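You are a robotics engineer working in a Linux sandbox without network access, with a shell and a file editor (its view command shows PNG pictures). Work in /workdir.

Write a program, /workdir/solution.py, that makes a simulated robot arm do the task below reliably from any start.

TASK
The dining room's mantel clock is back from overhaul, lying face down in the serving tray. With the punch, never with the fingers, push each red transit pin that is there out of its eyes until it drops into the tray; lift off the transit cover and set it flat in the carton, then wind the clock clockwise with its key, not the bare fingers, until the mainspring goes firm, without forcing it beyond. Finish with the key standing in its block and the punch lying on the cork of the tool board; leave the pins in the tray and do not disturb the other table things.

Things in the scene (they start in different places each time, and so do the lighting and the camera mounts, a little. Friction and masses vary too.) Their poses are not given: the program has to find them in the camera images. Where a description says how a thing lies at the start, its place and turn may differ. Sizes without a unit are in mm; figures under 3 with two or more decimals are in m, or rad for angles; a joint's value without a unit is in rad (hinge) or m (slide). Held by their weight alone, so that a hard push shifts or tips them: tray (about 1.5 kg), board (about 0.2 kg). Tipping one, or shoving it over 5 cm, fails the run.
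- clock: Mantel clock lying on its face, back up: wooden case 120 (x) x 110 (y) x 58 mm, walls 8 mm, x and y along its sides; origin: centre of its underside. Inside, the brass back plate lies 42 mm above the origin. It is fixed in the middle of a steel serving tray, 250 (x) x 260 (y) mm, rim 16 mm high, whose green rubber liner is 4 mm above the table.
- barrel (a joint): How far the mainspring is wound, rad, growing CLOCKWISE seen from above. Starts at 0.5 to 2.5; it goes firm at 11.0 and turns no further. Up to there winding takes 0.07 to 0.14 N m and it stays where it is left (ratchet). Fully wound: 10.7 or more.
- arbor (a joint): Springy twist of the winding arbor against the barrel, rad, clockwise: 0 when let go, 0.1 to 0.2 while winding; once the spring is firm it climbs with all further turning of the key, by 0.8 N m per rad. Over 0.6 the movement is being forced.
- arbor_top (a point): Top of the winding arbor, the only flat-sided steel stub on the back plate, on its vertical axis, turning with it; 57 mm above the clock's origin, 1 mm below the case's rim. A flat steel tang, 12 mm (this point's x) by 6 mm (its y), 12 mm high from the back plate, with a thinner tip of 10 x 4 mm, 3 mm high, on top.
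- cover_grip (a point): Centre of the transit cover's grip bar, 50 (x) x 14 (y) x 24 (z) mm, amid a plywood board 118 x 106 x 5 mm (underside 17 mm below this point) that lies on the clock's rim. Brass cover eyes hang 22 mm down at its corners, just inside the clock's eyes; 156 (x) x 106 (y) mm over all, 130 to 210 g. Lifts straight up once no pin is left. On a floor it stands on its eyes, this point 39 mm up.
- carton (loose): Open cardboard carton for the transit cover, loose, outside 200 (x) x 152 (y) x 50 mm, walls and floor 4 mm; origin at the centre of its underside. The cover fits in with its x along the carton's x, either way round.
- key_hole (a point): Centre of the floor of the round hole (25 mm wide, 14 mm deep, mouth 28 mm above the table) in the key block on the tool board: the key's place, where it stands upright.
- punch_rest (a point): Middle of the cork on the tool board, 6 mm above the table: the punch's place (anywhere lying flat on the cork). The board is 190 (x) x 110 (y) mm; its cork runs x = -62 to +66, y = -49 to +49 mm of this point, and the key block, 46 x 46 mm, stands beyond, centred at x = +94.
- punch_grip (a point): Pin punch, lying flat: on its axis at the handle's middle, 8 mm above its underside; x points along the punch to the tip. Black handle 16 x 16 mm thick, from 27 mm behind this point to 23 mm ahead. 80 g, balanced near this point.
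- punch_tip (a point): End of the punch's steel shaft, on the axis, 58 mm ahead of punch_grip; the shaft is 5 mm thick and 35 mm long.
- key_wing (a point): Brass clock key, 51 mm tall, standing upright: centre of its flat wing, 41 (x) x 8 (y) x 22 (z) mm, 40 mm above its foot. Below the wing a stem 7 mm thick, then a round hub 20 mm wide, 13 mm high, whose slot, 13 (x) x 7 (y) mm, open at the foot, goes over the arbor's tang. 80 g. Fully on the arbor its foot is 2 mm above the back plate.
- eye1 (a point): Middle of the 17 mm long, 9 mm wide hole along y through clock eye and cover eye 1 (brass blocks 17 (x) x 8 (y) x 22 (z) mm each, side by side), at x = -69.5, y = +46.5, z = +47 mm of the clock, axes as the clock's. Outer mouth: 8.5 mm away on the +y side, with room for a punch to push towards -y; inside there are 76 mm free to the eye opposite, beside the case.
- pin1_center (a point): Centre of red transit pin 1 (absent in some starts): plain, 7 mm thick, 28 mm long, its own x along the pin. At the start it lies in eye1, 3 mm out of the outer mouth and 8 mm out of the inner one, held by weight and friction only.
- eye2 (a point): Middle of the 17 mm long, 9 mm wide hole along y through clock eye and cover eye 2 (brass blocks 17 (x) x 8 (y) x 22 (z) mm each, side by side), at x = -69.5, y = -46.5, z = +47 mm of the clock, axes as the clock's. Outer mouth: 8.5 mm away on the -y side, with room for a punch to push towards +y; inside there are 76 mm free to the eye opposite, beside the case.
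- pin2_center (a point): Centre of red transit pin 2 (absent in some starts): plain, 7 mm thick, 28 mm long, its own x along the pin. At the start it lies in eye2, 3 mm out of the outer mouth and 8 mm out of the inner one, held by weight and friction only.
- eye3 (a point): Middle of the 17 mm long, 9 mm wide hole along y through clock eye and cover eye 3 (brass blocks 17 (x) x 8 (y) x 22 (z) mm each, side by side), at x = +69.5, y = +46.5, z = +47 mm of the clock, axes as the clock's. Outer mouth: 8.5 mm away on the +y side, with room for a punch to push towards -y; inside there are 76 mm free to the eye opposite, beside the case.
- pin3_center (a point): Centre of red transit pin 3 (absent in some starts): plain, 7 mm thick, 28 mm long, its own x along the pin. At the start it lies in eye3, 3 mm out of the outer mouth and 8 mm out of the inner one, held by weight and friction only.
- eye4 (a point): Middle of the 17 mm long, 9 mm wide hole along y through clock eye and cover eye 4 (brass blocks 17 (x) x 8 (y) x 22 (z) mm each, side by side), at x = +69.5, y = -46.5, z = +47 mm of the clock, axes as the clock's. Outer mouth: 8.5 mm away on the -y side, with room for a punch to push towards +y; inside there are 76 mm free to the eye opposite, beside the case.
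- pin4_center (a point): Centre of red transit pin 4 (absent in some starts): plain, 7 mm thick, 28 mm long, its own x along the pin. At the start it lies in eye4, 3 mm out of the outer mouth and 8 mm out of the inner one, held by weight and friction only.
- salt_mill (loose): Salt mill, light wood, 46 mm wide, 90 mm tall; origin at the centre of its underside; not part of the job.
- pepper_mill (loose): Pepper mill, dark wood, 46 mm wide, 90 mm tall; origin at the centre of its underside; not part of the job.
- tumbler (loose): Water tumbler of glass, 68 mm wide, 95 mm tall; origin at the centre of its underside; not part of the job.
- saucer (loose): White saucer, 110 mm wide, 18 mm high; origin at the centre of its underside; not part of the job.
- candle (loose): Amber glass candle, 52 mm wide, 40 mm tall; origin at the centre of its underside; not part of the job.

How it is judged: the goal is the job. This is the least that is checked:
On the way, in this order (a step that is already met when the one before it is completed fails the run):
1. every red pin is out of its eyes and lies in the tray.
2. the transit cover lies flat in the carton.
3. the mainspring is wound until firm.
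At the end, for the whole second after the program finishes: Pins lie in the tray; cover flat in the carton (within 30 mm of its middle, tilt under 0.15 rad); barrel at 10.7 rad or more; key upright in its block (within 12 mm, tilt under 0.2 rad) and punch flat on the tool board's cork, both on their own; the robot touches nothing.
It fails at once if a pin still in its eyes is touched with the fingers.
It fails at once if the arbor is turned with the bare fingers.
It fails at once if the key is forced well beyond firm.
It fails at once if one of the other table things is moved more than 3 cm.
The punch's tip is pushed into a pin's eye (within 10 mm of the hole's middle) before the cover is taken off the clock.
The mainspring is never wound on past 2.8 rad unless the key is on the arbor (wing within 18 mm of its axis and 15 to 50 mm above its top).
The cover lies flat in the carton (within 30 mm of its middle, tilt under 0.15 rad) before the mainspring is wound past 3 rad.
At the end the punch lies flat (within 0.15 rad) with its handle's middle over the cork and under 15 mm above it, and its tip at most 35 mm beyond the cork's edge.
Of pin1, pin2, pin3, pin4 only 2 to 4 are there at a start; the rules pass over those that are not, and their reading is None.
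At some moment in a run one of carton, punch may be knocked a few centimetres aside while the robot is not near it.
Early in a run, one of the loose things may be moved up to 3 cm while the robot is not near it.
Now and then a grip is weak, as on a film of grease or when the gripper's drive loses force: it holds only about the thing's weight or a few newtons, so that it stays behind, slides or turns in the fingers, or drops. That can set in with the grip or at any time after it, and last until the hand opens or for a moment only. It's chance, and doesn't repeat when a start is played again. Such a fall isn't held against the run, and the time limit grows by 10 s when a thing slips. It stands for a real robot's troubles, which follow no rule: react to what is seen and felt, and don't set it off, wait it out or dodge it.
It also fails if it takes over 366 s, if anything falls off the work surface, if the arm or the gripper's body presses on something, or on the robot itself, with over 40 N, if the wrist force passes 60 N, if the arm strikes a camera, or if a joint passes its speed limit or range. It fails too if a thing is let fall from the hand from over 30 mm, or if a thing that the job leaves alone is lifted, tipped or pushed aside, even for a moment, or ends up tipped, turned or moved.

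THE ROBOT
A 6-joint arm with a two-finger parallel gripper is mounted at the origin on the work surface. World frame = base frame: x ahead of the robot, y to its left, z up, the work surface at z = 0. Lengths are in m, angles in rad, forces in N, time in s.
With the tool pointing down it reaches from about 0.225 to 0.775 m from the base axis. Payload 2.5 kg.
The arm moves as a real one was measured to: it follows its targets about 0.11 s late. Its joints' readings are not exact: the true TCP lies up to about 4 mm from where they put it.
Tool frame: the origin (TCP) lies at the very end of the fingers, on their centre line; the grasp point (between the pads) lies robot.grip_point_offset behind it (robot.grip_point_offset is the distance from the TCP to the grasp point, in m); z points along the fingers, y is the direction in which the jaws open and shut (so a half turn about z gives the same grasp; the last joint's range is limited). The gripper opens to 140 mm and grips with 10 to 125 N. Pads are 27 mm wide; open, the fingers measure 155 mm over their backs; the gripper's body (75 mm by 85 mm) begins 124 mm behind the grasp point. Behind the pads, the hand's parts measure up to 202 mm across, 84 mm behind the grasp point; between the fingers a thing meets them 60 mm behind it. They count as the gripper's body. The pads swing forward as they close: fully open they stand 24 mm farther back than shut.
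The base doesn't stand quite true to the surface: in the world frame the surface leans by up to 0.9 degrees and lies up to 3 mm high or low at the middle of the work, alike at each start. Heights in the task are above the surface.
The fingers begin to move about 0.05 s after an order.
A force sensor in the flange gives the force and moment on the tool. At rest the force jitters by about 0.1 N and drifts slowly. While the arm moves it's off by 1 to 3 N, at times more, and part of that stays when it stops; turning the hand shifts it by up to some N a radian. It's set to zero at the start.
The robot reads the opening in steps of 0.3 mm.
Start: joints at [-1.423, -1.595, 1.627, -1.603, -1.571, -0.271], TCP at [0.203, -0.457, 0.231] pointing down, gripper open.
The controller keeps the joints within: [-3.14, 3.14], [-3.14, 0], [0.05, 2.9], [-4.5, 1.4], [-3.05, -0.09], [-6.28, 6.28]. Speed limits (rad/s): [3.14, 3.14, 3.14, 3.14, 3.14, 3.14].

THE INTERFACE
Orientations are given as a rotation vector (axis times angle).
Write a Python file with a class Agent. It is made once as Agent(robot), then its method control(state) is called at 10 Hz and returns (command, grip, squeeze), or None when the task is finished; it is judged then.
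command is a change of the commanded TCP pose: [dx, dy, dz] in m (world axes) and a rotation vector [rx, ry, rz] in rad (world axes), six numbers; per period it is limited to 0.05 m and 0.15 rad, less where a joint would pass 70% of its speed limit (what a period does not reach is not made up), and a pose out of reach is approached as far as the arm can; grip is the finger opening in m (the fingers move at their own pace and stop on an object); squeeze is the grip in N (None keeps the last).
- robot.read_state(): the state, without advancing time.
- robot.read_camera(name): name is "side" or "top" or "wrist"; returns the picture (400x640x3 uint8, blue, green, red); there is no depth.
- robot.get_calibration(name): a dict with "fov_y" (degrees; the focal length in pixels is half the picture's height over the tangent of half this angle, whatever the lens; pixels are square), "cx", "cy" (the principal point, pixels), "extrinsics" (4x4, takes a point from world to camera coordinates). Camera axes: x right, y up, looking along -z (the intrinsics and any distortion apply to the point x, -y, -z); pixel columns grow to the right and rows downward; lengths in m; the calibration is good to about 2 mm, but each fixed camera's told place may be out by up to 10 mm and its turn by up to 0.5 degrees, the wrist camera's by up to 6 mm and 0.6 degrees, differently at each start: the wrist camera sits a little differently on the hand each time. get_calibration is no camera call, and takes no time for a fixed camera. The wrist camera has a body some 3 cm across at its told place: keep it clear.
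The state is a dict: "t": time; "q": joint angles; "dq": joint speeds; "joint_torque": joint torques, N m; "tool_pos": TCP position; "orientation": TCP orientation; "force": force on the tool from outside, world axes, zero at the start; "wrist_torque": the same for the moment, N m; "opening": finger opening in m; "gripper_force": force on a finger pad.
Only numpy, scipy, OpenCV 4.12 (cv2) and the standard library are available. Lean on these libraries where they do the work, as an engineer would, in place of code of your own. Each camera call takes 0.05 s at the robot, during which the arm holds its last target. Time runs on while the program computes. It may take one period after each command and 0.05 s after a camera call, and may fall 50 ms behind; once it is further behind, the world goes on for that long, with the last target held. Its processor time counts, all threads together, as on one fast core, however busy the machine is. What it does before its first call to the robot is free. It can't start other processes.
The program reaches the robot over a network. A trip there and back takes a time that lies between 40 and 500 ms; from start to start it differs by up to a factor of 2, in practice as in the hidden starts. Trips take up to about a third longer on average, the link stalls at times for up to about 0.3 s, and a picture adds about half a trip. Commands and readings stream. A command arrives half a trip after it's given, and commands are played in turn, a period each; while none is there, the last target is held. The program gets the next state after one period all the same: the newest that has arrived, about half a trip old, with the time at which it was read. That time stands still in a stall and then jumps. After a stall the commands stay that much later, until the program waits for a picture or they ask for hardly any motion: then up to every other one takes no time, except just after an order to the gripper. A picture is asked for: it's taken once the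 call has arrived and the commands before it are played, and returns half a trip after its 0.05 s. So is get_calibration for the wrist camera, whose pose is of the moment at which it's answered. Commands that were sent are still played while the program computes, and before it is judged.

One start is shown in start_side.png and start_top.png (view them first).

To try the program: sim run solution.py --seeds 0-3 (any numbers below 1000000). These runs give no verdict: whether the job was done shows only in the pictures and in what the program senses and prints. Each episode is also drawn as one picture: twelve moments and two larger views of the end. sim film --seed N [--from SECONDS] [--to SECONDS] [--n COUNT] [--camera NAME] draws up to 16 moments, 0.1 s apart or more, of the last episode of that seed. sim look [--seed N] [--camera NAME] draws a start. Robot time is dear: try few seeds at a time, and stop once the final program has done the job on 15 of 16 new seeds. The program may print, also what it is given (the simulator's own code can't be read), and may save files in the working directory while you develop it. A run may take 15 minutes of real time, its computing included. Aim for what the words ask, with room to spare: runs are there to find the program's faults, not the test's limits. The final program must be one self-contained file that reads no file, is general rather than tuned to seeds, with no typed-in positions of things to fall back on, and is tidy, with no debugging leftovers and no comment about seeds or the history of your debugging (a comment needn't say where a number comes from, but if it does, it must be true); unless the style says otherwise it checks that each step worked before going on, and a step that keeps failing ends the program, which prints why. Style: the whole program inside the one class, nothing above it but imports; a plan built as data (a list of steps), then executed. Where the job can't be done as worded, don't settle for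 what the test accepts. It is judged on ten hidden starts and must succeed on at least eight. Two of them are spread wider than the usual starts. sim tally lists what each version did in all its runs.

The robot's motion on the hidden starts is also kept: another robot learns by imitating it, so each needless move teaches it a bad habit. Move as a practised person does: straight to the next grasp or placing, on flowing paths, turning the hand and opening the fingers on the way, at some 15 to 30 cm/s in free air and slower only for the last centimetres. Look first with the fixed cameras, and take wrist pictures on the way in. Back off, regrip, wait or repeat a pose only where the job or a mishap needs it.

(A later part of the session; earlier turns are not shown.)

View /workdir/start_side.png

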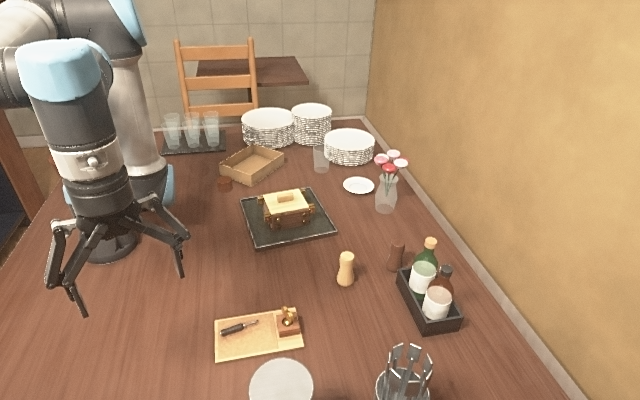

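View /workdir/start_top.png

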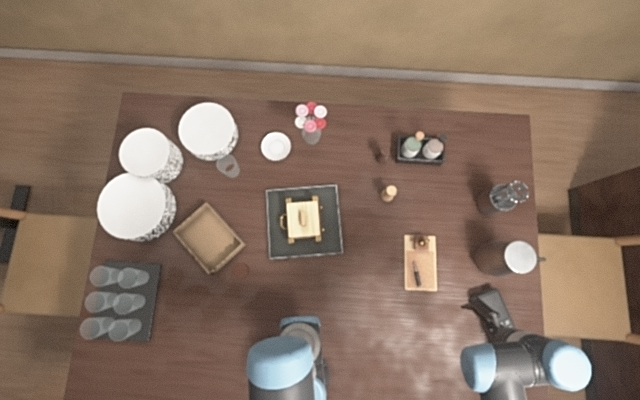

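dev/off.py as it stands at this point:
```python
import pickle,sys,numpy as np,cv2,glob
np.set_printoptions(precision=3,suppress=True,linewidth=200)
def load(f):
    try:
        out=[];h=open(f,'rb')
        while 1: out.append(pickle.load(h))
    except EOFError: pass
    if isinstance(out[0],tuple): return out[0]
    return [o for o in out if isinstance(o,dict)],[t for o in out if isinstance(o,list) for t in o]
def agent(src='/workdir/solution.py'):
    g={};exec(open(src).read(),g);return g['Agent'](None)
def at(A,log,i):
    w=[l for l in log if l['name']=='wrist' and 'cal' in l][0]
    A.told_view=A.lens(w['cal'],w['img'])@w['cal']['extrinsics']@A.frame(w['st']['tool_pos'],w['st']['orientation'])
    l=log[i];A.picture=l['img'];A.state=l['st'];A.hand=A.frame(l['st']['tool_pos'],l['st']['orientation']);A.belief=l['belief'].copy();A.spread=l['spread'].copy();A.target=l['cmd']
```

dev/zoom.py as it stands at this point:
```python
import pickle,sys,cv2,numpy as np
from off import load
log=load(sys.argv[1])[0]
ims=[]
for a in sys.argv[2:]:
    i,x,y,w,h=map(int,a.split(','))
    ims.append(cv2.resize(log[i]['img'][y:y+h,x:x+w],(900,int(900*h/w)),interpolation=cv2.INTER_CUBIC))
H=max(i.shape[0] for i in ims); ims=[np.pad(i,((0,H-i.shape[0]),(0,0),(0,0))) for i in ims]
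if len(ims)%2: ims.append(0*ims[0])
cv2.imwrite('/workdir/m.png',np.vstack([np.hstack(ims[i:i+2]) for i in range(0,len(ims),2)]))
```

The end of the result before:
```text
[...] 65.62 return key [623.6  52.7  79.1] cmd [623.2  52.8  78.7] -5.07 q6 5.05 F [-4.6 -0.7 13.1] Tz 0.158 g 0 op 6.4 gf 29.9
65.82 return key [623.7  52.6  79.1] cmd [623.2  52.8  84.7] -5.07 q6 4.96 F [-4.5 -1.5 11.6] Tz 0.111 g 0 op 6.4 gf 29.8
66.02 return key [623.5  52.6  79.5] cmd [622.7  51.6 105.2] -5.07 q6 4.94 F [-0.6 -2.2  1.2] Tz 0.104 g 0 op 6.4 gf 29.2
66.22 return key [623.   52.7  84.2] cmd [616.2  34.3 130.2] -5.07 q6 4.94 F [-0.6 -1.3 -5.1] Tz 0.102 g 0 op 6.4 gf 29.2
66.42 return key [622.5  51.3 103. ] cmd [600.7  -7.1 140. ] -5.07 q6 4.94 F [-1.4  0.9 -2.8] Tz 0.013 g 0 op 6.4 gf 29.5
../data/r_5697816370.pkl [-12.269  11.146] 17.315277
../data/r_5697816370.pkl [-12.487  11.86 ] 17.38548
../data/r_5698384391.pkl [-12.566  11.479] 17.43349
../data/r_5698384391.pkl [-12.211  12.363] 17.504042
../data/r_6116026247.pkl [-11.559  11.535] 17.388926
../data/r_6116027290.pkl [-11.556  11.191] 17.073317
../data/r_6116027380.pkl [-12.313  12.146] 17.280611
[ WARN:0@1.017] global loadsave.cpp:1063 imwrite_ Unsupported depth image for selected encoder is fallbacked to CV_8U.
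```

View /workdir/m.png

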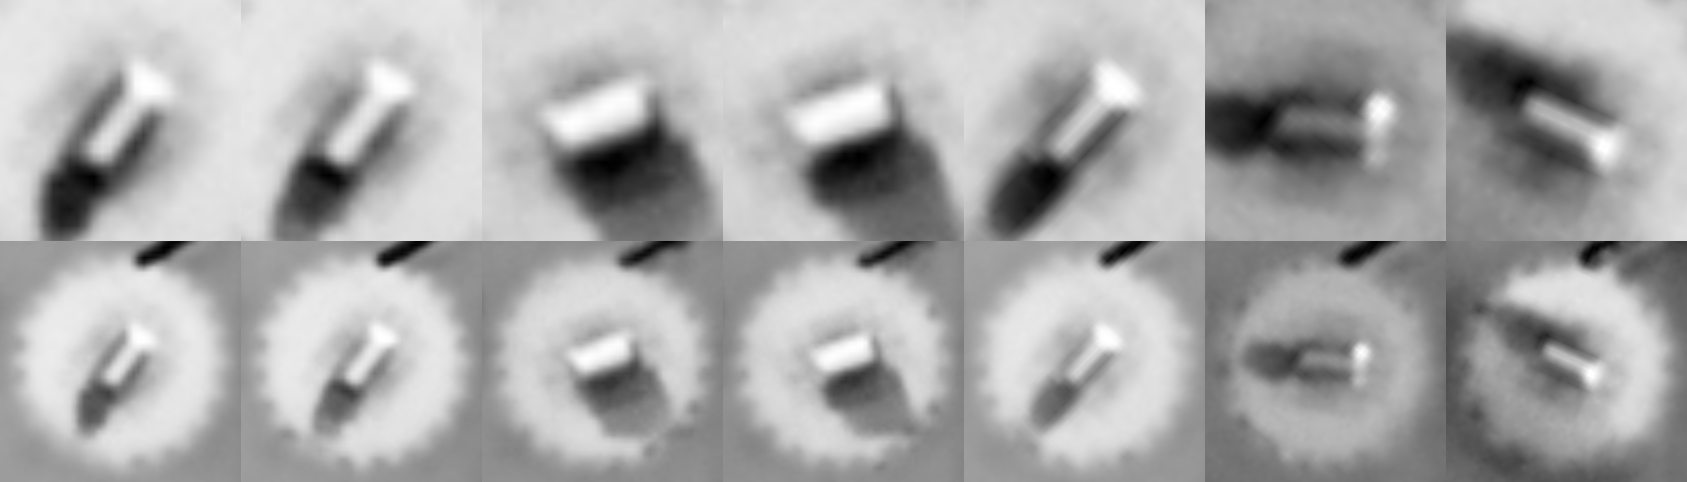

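```bash
cd /workdir/dev; cat > arb2.py <<'E'
from off import *
from scipy.optimize import least_squares
A=agent()
def wheel(c,z=.0435):
    v=A.world_view()@A.body('clock');b=A.brassiness()
    ang=np.linspace(0,2*np.pi,72,endpoint=False);rad=np.arange(.0125,.0225,.00025);u=np.c_[np.cos(ang),np.sin(ang)]
    for _ in range(2):
        P=np.dstack([c+u[:,None]*rad[None,:,None],np.full((72,len(rad)),z)]);px=A.project(v,P);pr=A.sample(b,px)
        lo=pr[:,:5].mean(1,keepdims=True);hi=pr[:,-5:].mean(1,keepdims=True)
        r=rad[0]+np.clip((hi-pr)/(hi-lo),0,1).sum(1)*.00025
        ok=A.in_sight(px[:,-1]+(0,14))&((hi-lo)[:,0]>.6*np.median(hi-lo))
        s=least_squares(lambda s:(u[ok]@s[:2]+s[2]-r[ok]*1e3),[0,0,17],loss='cauchy',f_scale=.3);c=c+s.x[:2]/1e3
    return c,s.x[2],ok.sum(),np.median(abs(s.fun)),v
def tang(c,v):
    p=A.flatten(cv2.cvtColor(A.picture,6),v@A.frame((*c,0)),.0565,(.008,.008),.0002);p=np.log(p+10);p=cv2.GaussianBlur(p,(0,0),1.5)
    gx,gy=cv2.Sobel(p,-1,0,1),cv2.Sobel(p,-1,1,0);x,y=A.grid(p,.0002);out=[]
    m=np.hypot(gx,gy);lim=np.percentile(m,60);gx,gy=gx/(m+lim),gy/(m+lim)
    angs=np.radians(np.arange(0,180,2))
    for a in angs:
        al=x*np.cos(a)+y*np.sin(a);ac=y*np.cos(a)-x*np.sin(a);g=gy*np.cos(a)-gx*np.sin(a)
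        out.append(max(np.sum(g*(abs(al)<.004)*(np.exp(-((ac-d+.0019)/.0007)**2/2)-np.exp(-((ac-d-.0019)/.0007)**2/2))) for d in(-.0008,-.0004,0,.0004,.0008)))
    a=angs[np.argmax(out)];r=[np.degrees(a)]
    for _ in range(3):
        al=x*np.cos(a)+y*np.sin(a);ac=y*np.cos(a)-x*np.sin(a);w=(abs(al)<.0035)*(abs(ac)<.0035)
        a=(np.angle(np.sum(w*(gx+1j*gy)**2))/2+np.pi/2)%np.pi
    return np.round(r+[np.degrees(a),max(out)],1)
for f in sorted(glob.glob('../data/r_*')):
    log,_=load(f)
    if not log or 'name' not in log[0]: continue
    for i,l in enumerate(log):
        if l['tag'] in('find arbor','seat key') or (f[-14:-4] in('5698384391','5697816370') and i in(len(log)-4,len(log)-3)):
            at(A,log,i);c,R,n,e,v=wheel(np.array([-.012,.0115]));print(f[-14:-4],l['tag'],c*1e3,R.round(2),n,e.round(2),tang(c,v),np.degrees(A.yaw_of('clock')).round(1))
        if l['tag'] in('seat key','return key'):
            at(A,log,i);p=A.flatten(A.picture,A.hand_view(),-.0085,(.03,.008),.0002);g=cv2.GaussianBlur(p[...,0],(0,0),2)
            col=g[:,30:51].mean(1);d=np.diff(col)[210:290];row=g[225:240].mean(0)
            print('    lobe x',(np.argmax(d)+210.5-150)*.2)
        if l['tag']=='push pins' and l['cmd'][2]>.1:
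            at(A,log,i);A.locate('clock',.03);b,g,r=cv2.split(cv2.GaussianBlur(A.picture.astype('f4'),(0,0),1));o=[]
            for ft in ((r+b-2*g)/(r+g+10),(r-g)/(r+g+10)):
              for e in ((-1,-1),(1,-1),(-1,1),(1,1)):
                st=[(e[0]*x,e[1]*y,.048) for x in(.0685,.0695,.0705) for y in(.031,.0325,.034,.0355)]
                o.append(A.sample(ft,A.project(A.world_view()@A.body('clock'),[st])).max())
            print('    red',np.array(o))
E
python3 arb2.py; python3 zoom.py ../data/r_6116026400.pkl 3,210,20,220,200
```

View /workdir/m.png

```text
5697816370  [-12.161  11.231] 18.15 72 0.08 [144.  144.2 307.6] -14.1
5697816370  [-12.392  11.948] 18.11 72 0.11 [146.  144.5 321.8] -14.1
5698384391  [-12.43   11.516] 18.14 72 0.08 [110.  111.  426.5] 11.7
5698384391  [-12.096  12.368] 18.13 72 0.12 [110.  110.6 439.5] 11.7
    red [-0.029  0.299  0.245  0.238  0.056  0.333  0.302  0.288]
    red [-0.025 -0.02  -0.016 -0.011  0.061  0.07   0.039  0.087]
6116026247 find arbor [-11.455  11.526] 18.11 72 0.1 [140.  139.7 246.9] -19.3
6116026247 seat key [-11.807  12.347] 18.03 49 0.08 [144.  144.3 315.1] -19.3
    lobe x 23.1
6116026247 seat key [-4.969  7.464] 13.12 18 0.13 [132.   37.9 126.2] -19.3
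    lobe x 22.700000000000003
    lobe x 21.900000000000002
    red [0.194 0.13  0.109 0.174 0.246 0.196 0.185 0.234]
    red [0.    0.012 0.115 0.013 0.091 0.1   0.185 0.099]
    red [0.34  0.329 0.307 0.297 0.375 0.367 0.369 0.354]
    red [-0.027 -0.021 -0.016 -0.032  0.065  0.07   0.053  0.052]
6116027290 find arbor [-11.452  11.069] 18.03 72 0.07 [ 84.   83.6 177.7] -16.2
6116027290 seat key [-11.863  12.182] 17.99 49 0.1 [ 82.   87.4 254.6] -16.3
    lobe x 24.700000000000003
6116027290 seat key [-14.484  -3.58 ] 10.35 13 0.26 [160.  156.3  95.8] -16.3
    lobe x 24.700000000000003
    lobe x 12.100000000000001
    red [ 0.306 -0.029  0.286  0.274  0.339  0.065  0.318  0.338]
    red [-0.022 -0.029 -0.019 -0.023  0.052  0.06   0.048  0.042]
6116027380 find arbor [-12.038  11.95 ] 18.08 71 0.08 [ 62.   62.4 338.5] 3.2
6116027380 seat key [-12.022  11.77 ] 17.92 46 0.13 [ 70.   67.2 299.7] 3.2
    lobe x 25.3
    lobe x 14.100000000000001
```

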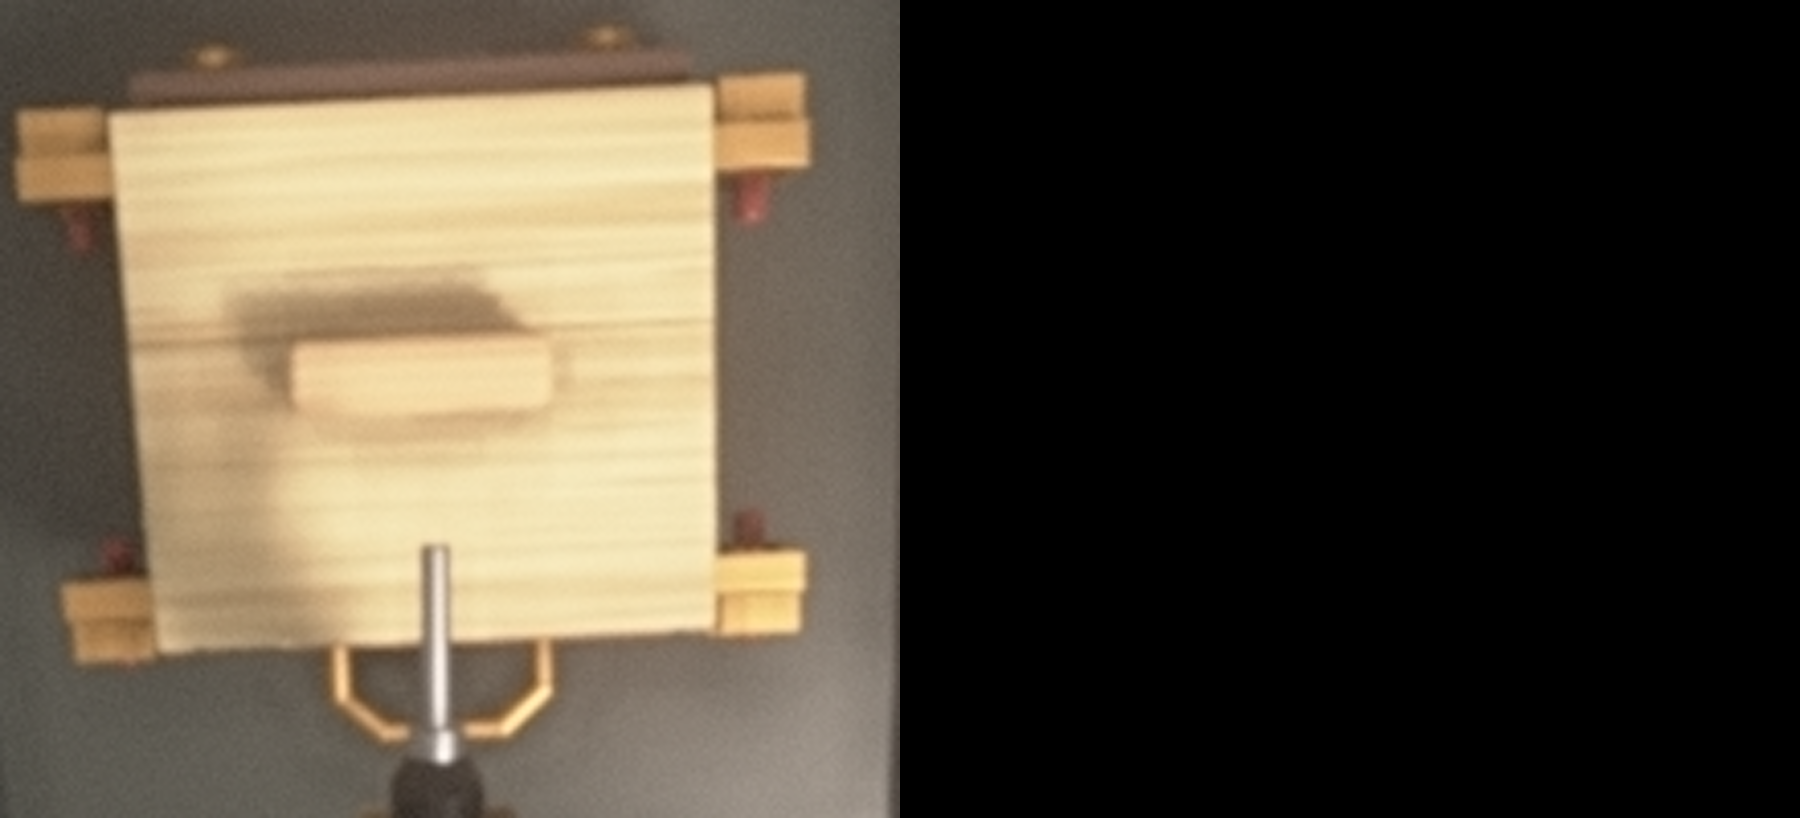

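```bash
cd /workdir/dev; cat > key.py <<'E'
from off import *
A=agent();ims=[]
for f in sorted(glob.glob('../data/r_*')):
    log,_=load(f)
    if not log or 'name' not in log[0]: continue
    for i,l in enumerate(log):
        if l['tag'] in('take key','return key') or (f[-14:-4] in('5698384391','5697816370','5739077574') and i==len(log)-2):
            at(A,log,i);A.locate('board');v=A.world_view()@A.body('board')@A.frame((.069,0,0))
            p=A.flatten(A.picture,v,.028,(.03,.03),.0002).astype('u1').copy();cv2.circle(p,(150,150),62,(255,0,0),1);cv2.rectangle(p,(35,35),(265,265),(255,0,0));ims.append(p)
ims+=[0*p]*(-len(ims)%5)
cv2.imwrite('../m.png',np.vstack([np.hstack(ims[i:i+5]) for i in range(0,len(ims),5)]))
E
python3 key.py; cat > teeth.py <<'E'
exec(open('arb2.py').read().split('for f in sorted')[0])
for f in sorted(glob.glob('../data/r_*')):
    log,_=load(f)
    if not log or 'name' not in log[0]: continue
    for i,l in enumerate(log):
        if (l['tag'] in('find arbor','seat key') and l['cmd'][2]>.1) or (f[-14:-4] in('5698384391','5697816370') and i in(len(log)-4,len(log)-3)):
            at(A,log,i);c,R,n,e,v=wheel(np.array([-.012,.0115]));t=tang(c,v)
            ang=np.linspace(0,2*np.pi,360,endpoint=False);u=np.c_[np.cos(ang),np.sin(ang)];rad=np.arange(.017,.0195,.0005)
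            px=A.project(v,np.dstack([c+u[:,None]*rad[None,:,None],np.full((360,len(rad)),.0435)]))
            o=[]
            for im in (A.picture[...,0].astype('f4'),cv2.cvtColor(A.picture,6).astype('f4')):
                F=np.fft.rfft(A.sample(im,px).mean(1));k=np.argmax(abs(F[14:40]))+14;o+=[k,abs(F[k])/np.median(abs(F[14:40])),np.degrees(-np.angle(F[k])/k)%(360/k),(t[1]-np.degrees(-np.angle(F[k])/k))%(360/k)]
            print(f[-14:-4],t,np.round(o,1))
E
python3 teeth.py
```

View /workdir/m.png

```text
5697816370 [144.  144.2 307.6] [20.   4.5 16.4  1.8 16.   3.8 20.5 11.2]
5697816370 [146.  144.5 321.8] [20.   5.8 16.5  2.  20.   3.9 15.9  2.6]
5698384391 [110.  111.  426.5] [20.   5.7 17.6  3.4 14.   4.2 21.8 12. ]
5698384391 [110.  110.6 439.5] [20.   7.5 17.7  2.9 15.   4.5  9.4  5.2]
6116026247 [140.  139.7 246.9] [20.   5.6 14.4 17.3 14.   4.2 25.6 11.2]
6116026247 [144.  144.3 315.1] [14.   6.  23.6 17.8 14.   6.6 23.6 17.9]
6116027290 [ 84.   83.6 177.7] [20.   5.2 12.  17.6 15.   5.7  9.1  2.5]
6116027290 [ 82.   87.4 254.6] [18.   5.3 16.2 11.2 18.   5.3 16.2 11.2]
6116027380 [ 62.   62.4 338.5] [20.   6.6 11.7 14.7 14.   6.1  1.4  9.6]
6116027380 [ 70.   67.2 299.7] [15.   5.2 13.8  5.4 16.   6.5 19.7  2.5]
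```

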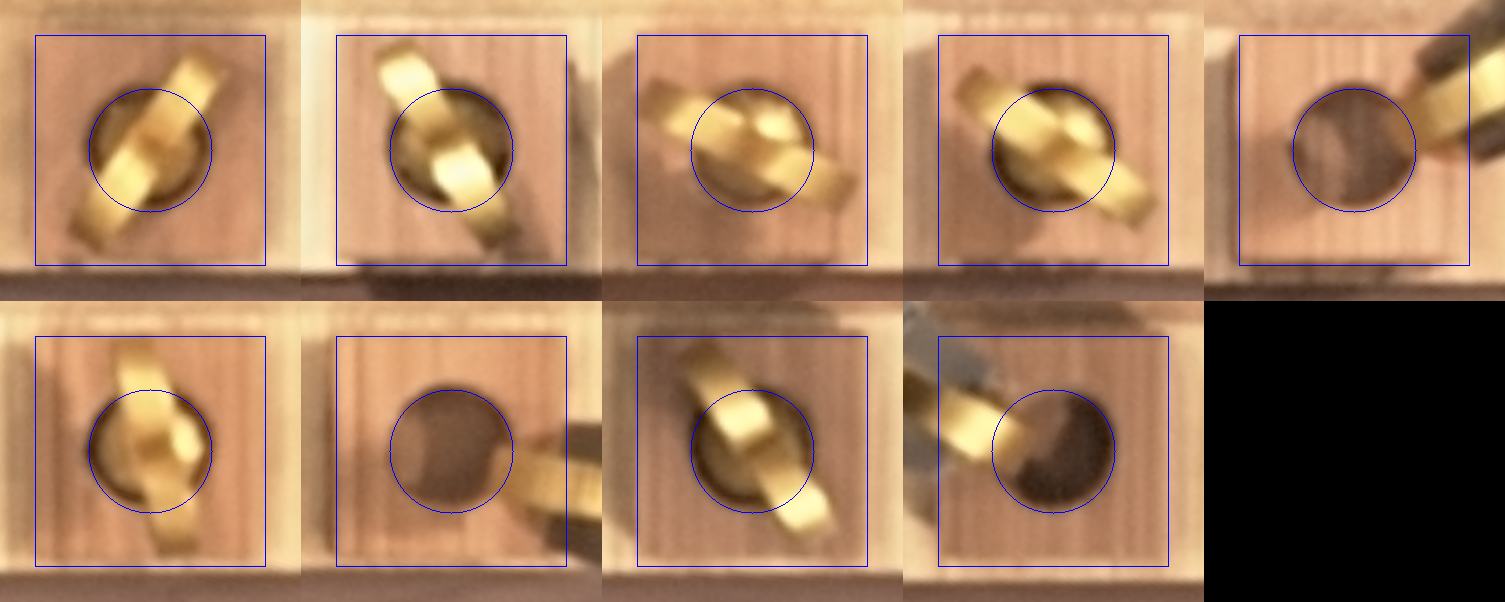

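```bash
cd /workdir/dev; python3 - <<'E'
from off import *
A=agent();ims=[];hs=[]
for f in sorted(glob.glob('../data/p0*')):
    d=pickle.load(open(f,'rb'));pic=d['top'];v=A.lens(d['top_cal'],pic)@d['top_cal']['extrinsics']
    s,x,y,a=A.spot(pic,v,'board');F=A.frame((x,y,0),(0,0,a))@A.frame((.068,0,0))
    p=A.flatten(pic,v@F,.057,(.028,.028),.001);b,g,r=cv2.split(p);o=[]
    for ft in (np.clip((g-b)/(abs(r-b)+10),.4,.65),g-b,g):
        m=A.match(ft,.001,[(0,0,.041,.010,1)],.02,np.radians(np.arange(0,180,6)));o+=[round(np.degrees(m[3])),round(m[0],2)]
    print(np.array(o));ims.append(cv2.resize(p.astype('u1'),None,fx=4,fy=4))
cv2.imwrite('../m.png',np.vstack([np.hstack(ims[:8]),np.hstack(ims[8:])]))
E
```

View /workdir/m.png

```text
[ 90.     0.54  54.     0.54 174.     0.51]
[138.     0.45  78.     0.53  78.     0.28]
[90.    0.59 12.    0.51 12.    0.51]
[60.    0.63 60.    0.6  36.    0.35]
[ 48.     0.56  42.     0.57 162.     0.26]
[156.     0.75 156.     0.71 156.     0.78]
[150.     0.73 144.     0.68 156.     0.65]
[108.     0.72 108.     0.72 114.     0.64]
[42.    0.48 18.    0.63 90.    0.3 ]
[126.     0.82 126.     0.68 138.     0.48]
[90.    0.58 90.    0.53 66.    0.46]
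[126.     0.77 138.     0.54 144.     0.46]
[66.    0.7  78.    0.53 60.    0.5 ]
[126.     0.71 132.     0.63 126.     0.54]
[126.     0.74 120.     0.68 126.     0.49]
[132.     0.64 126.     0.64 132.     0.43]
```

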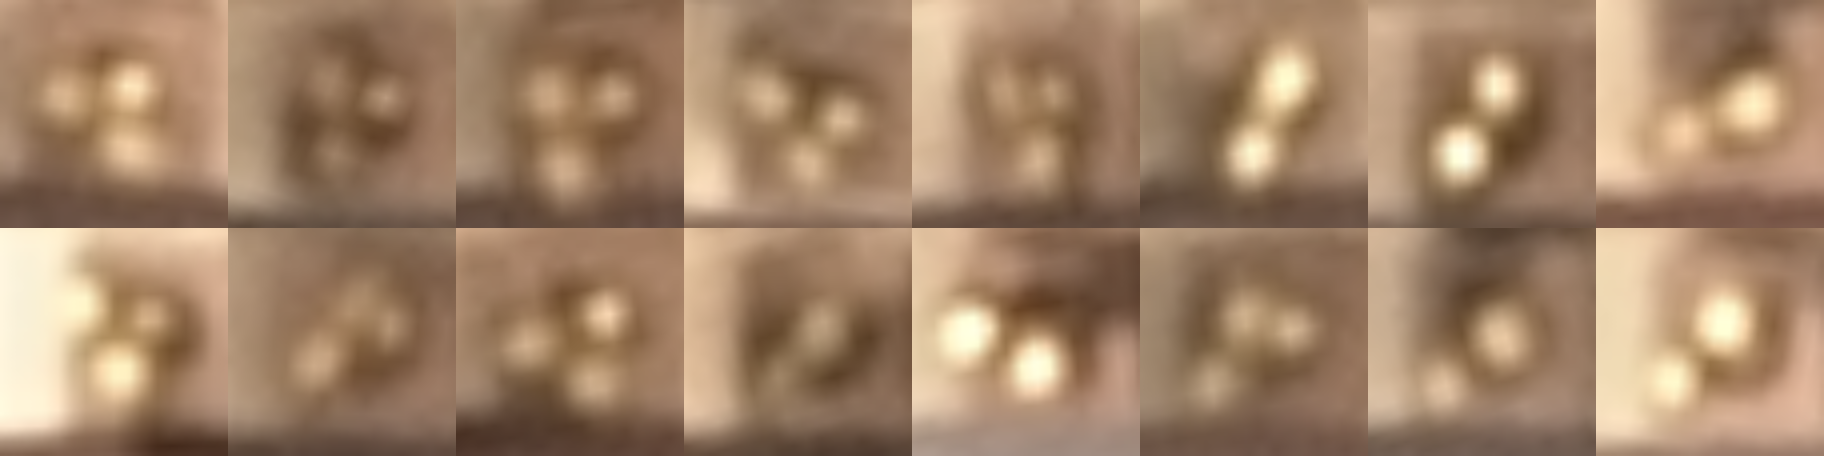

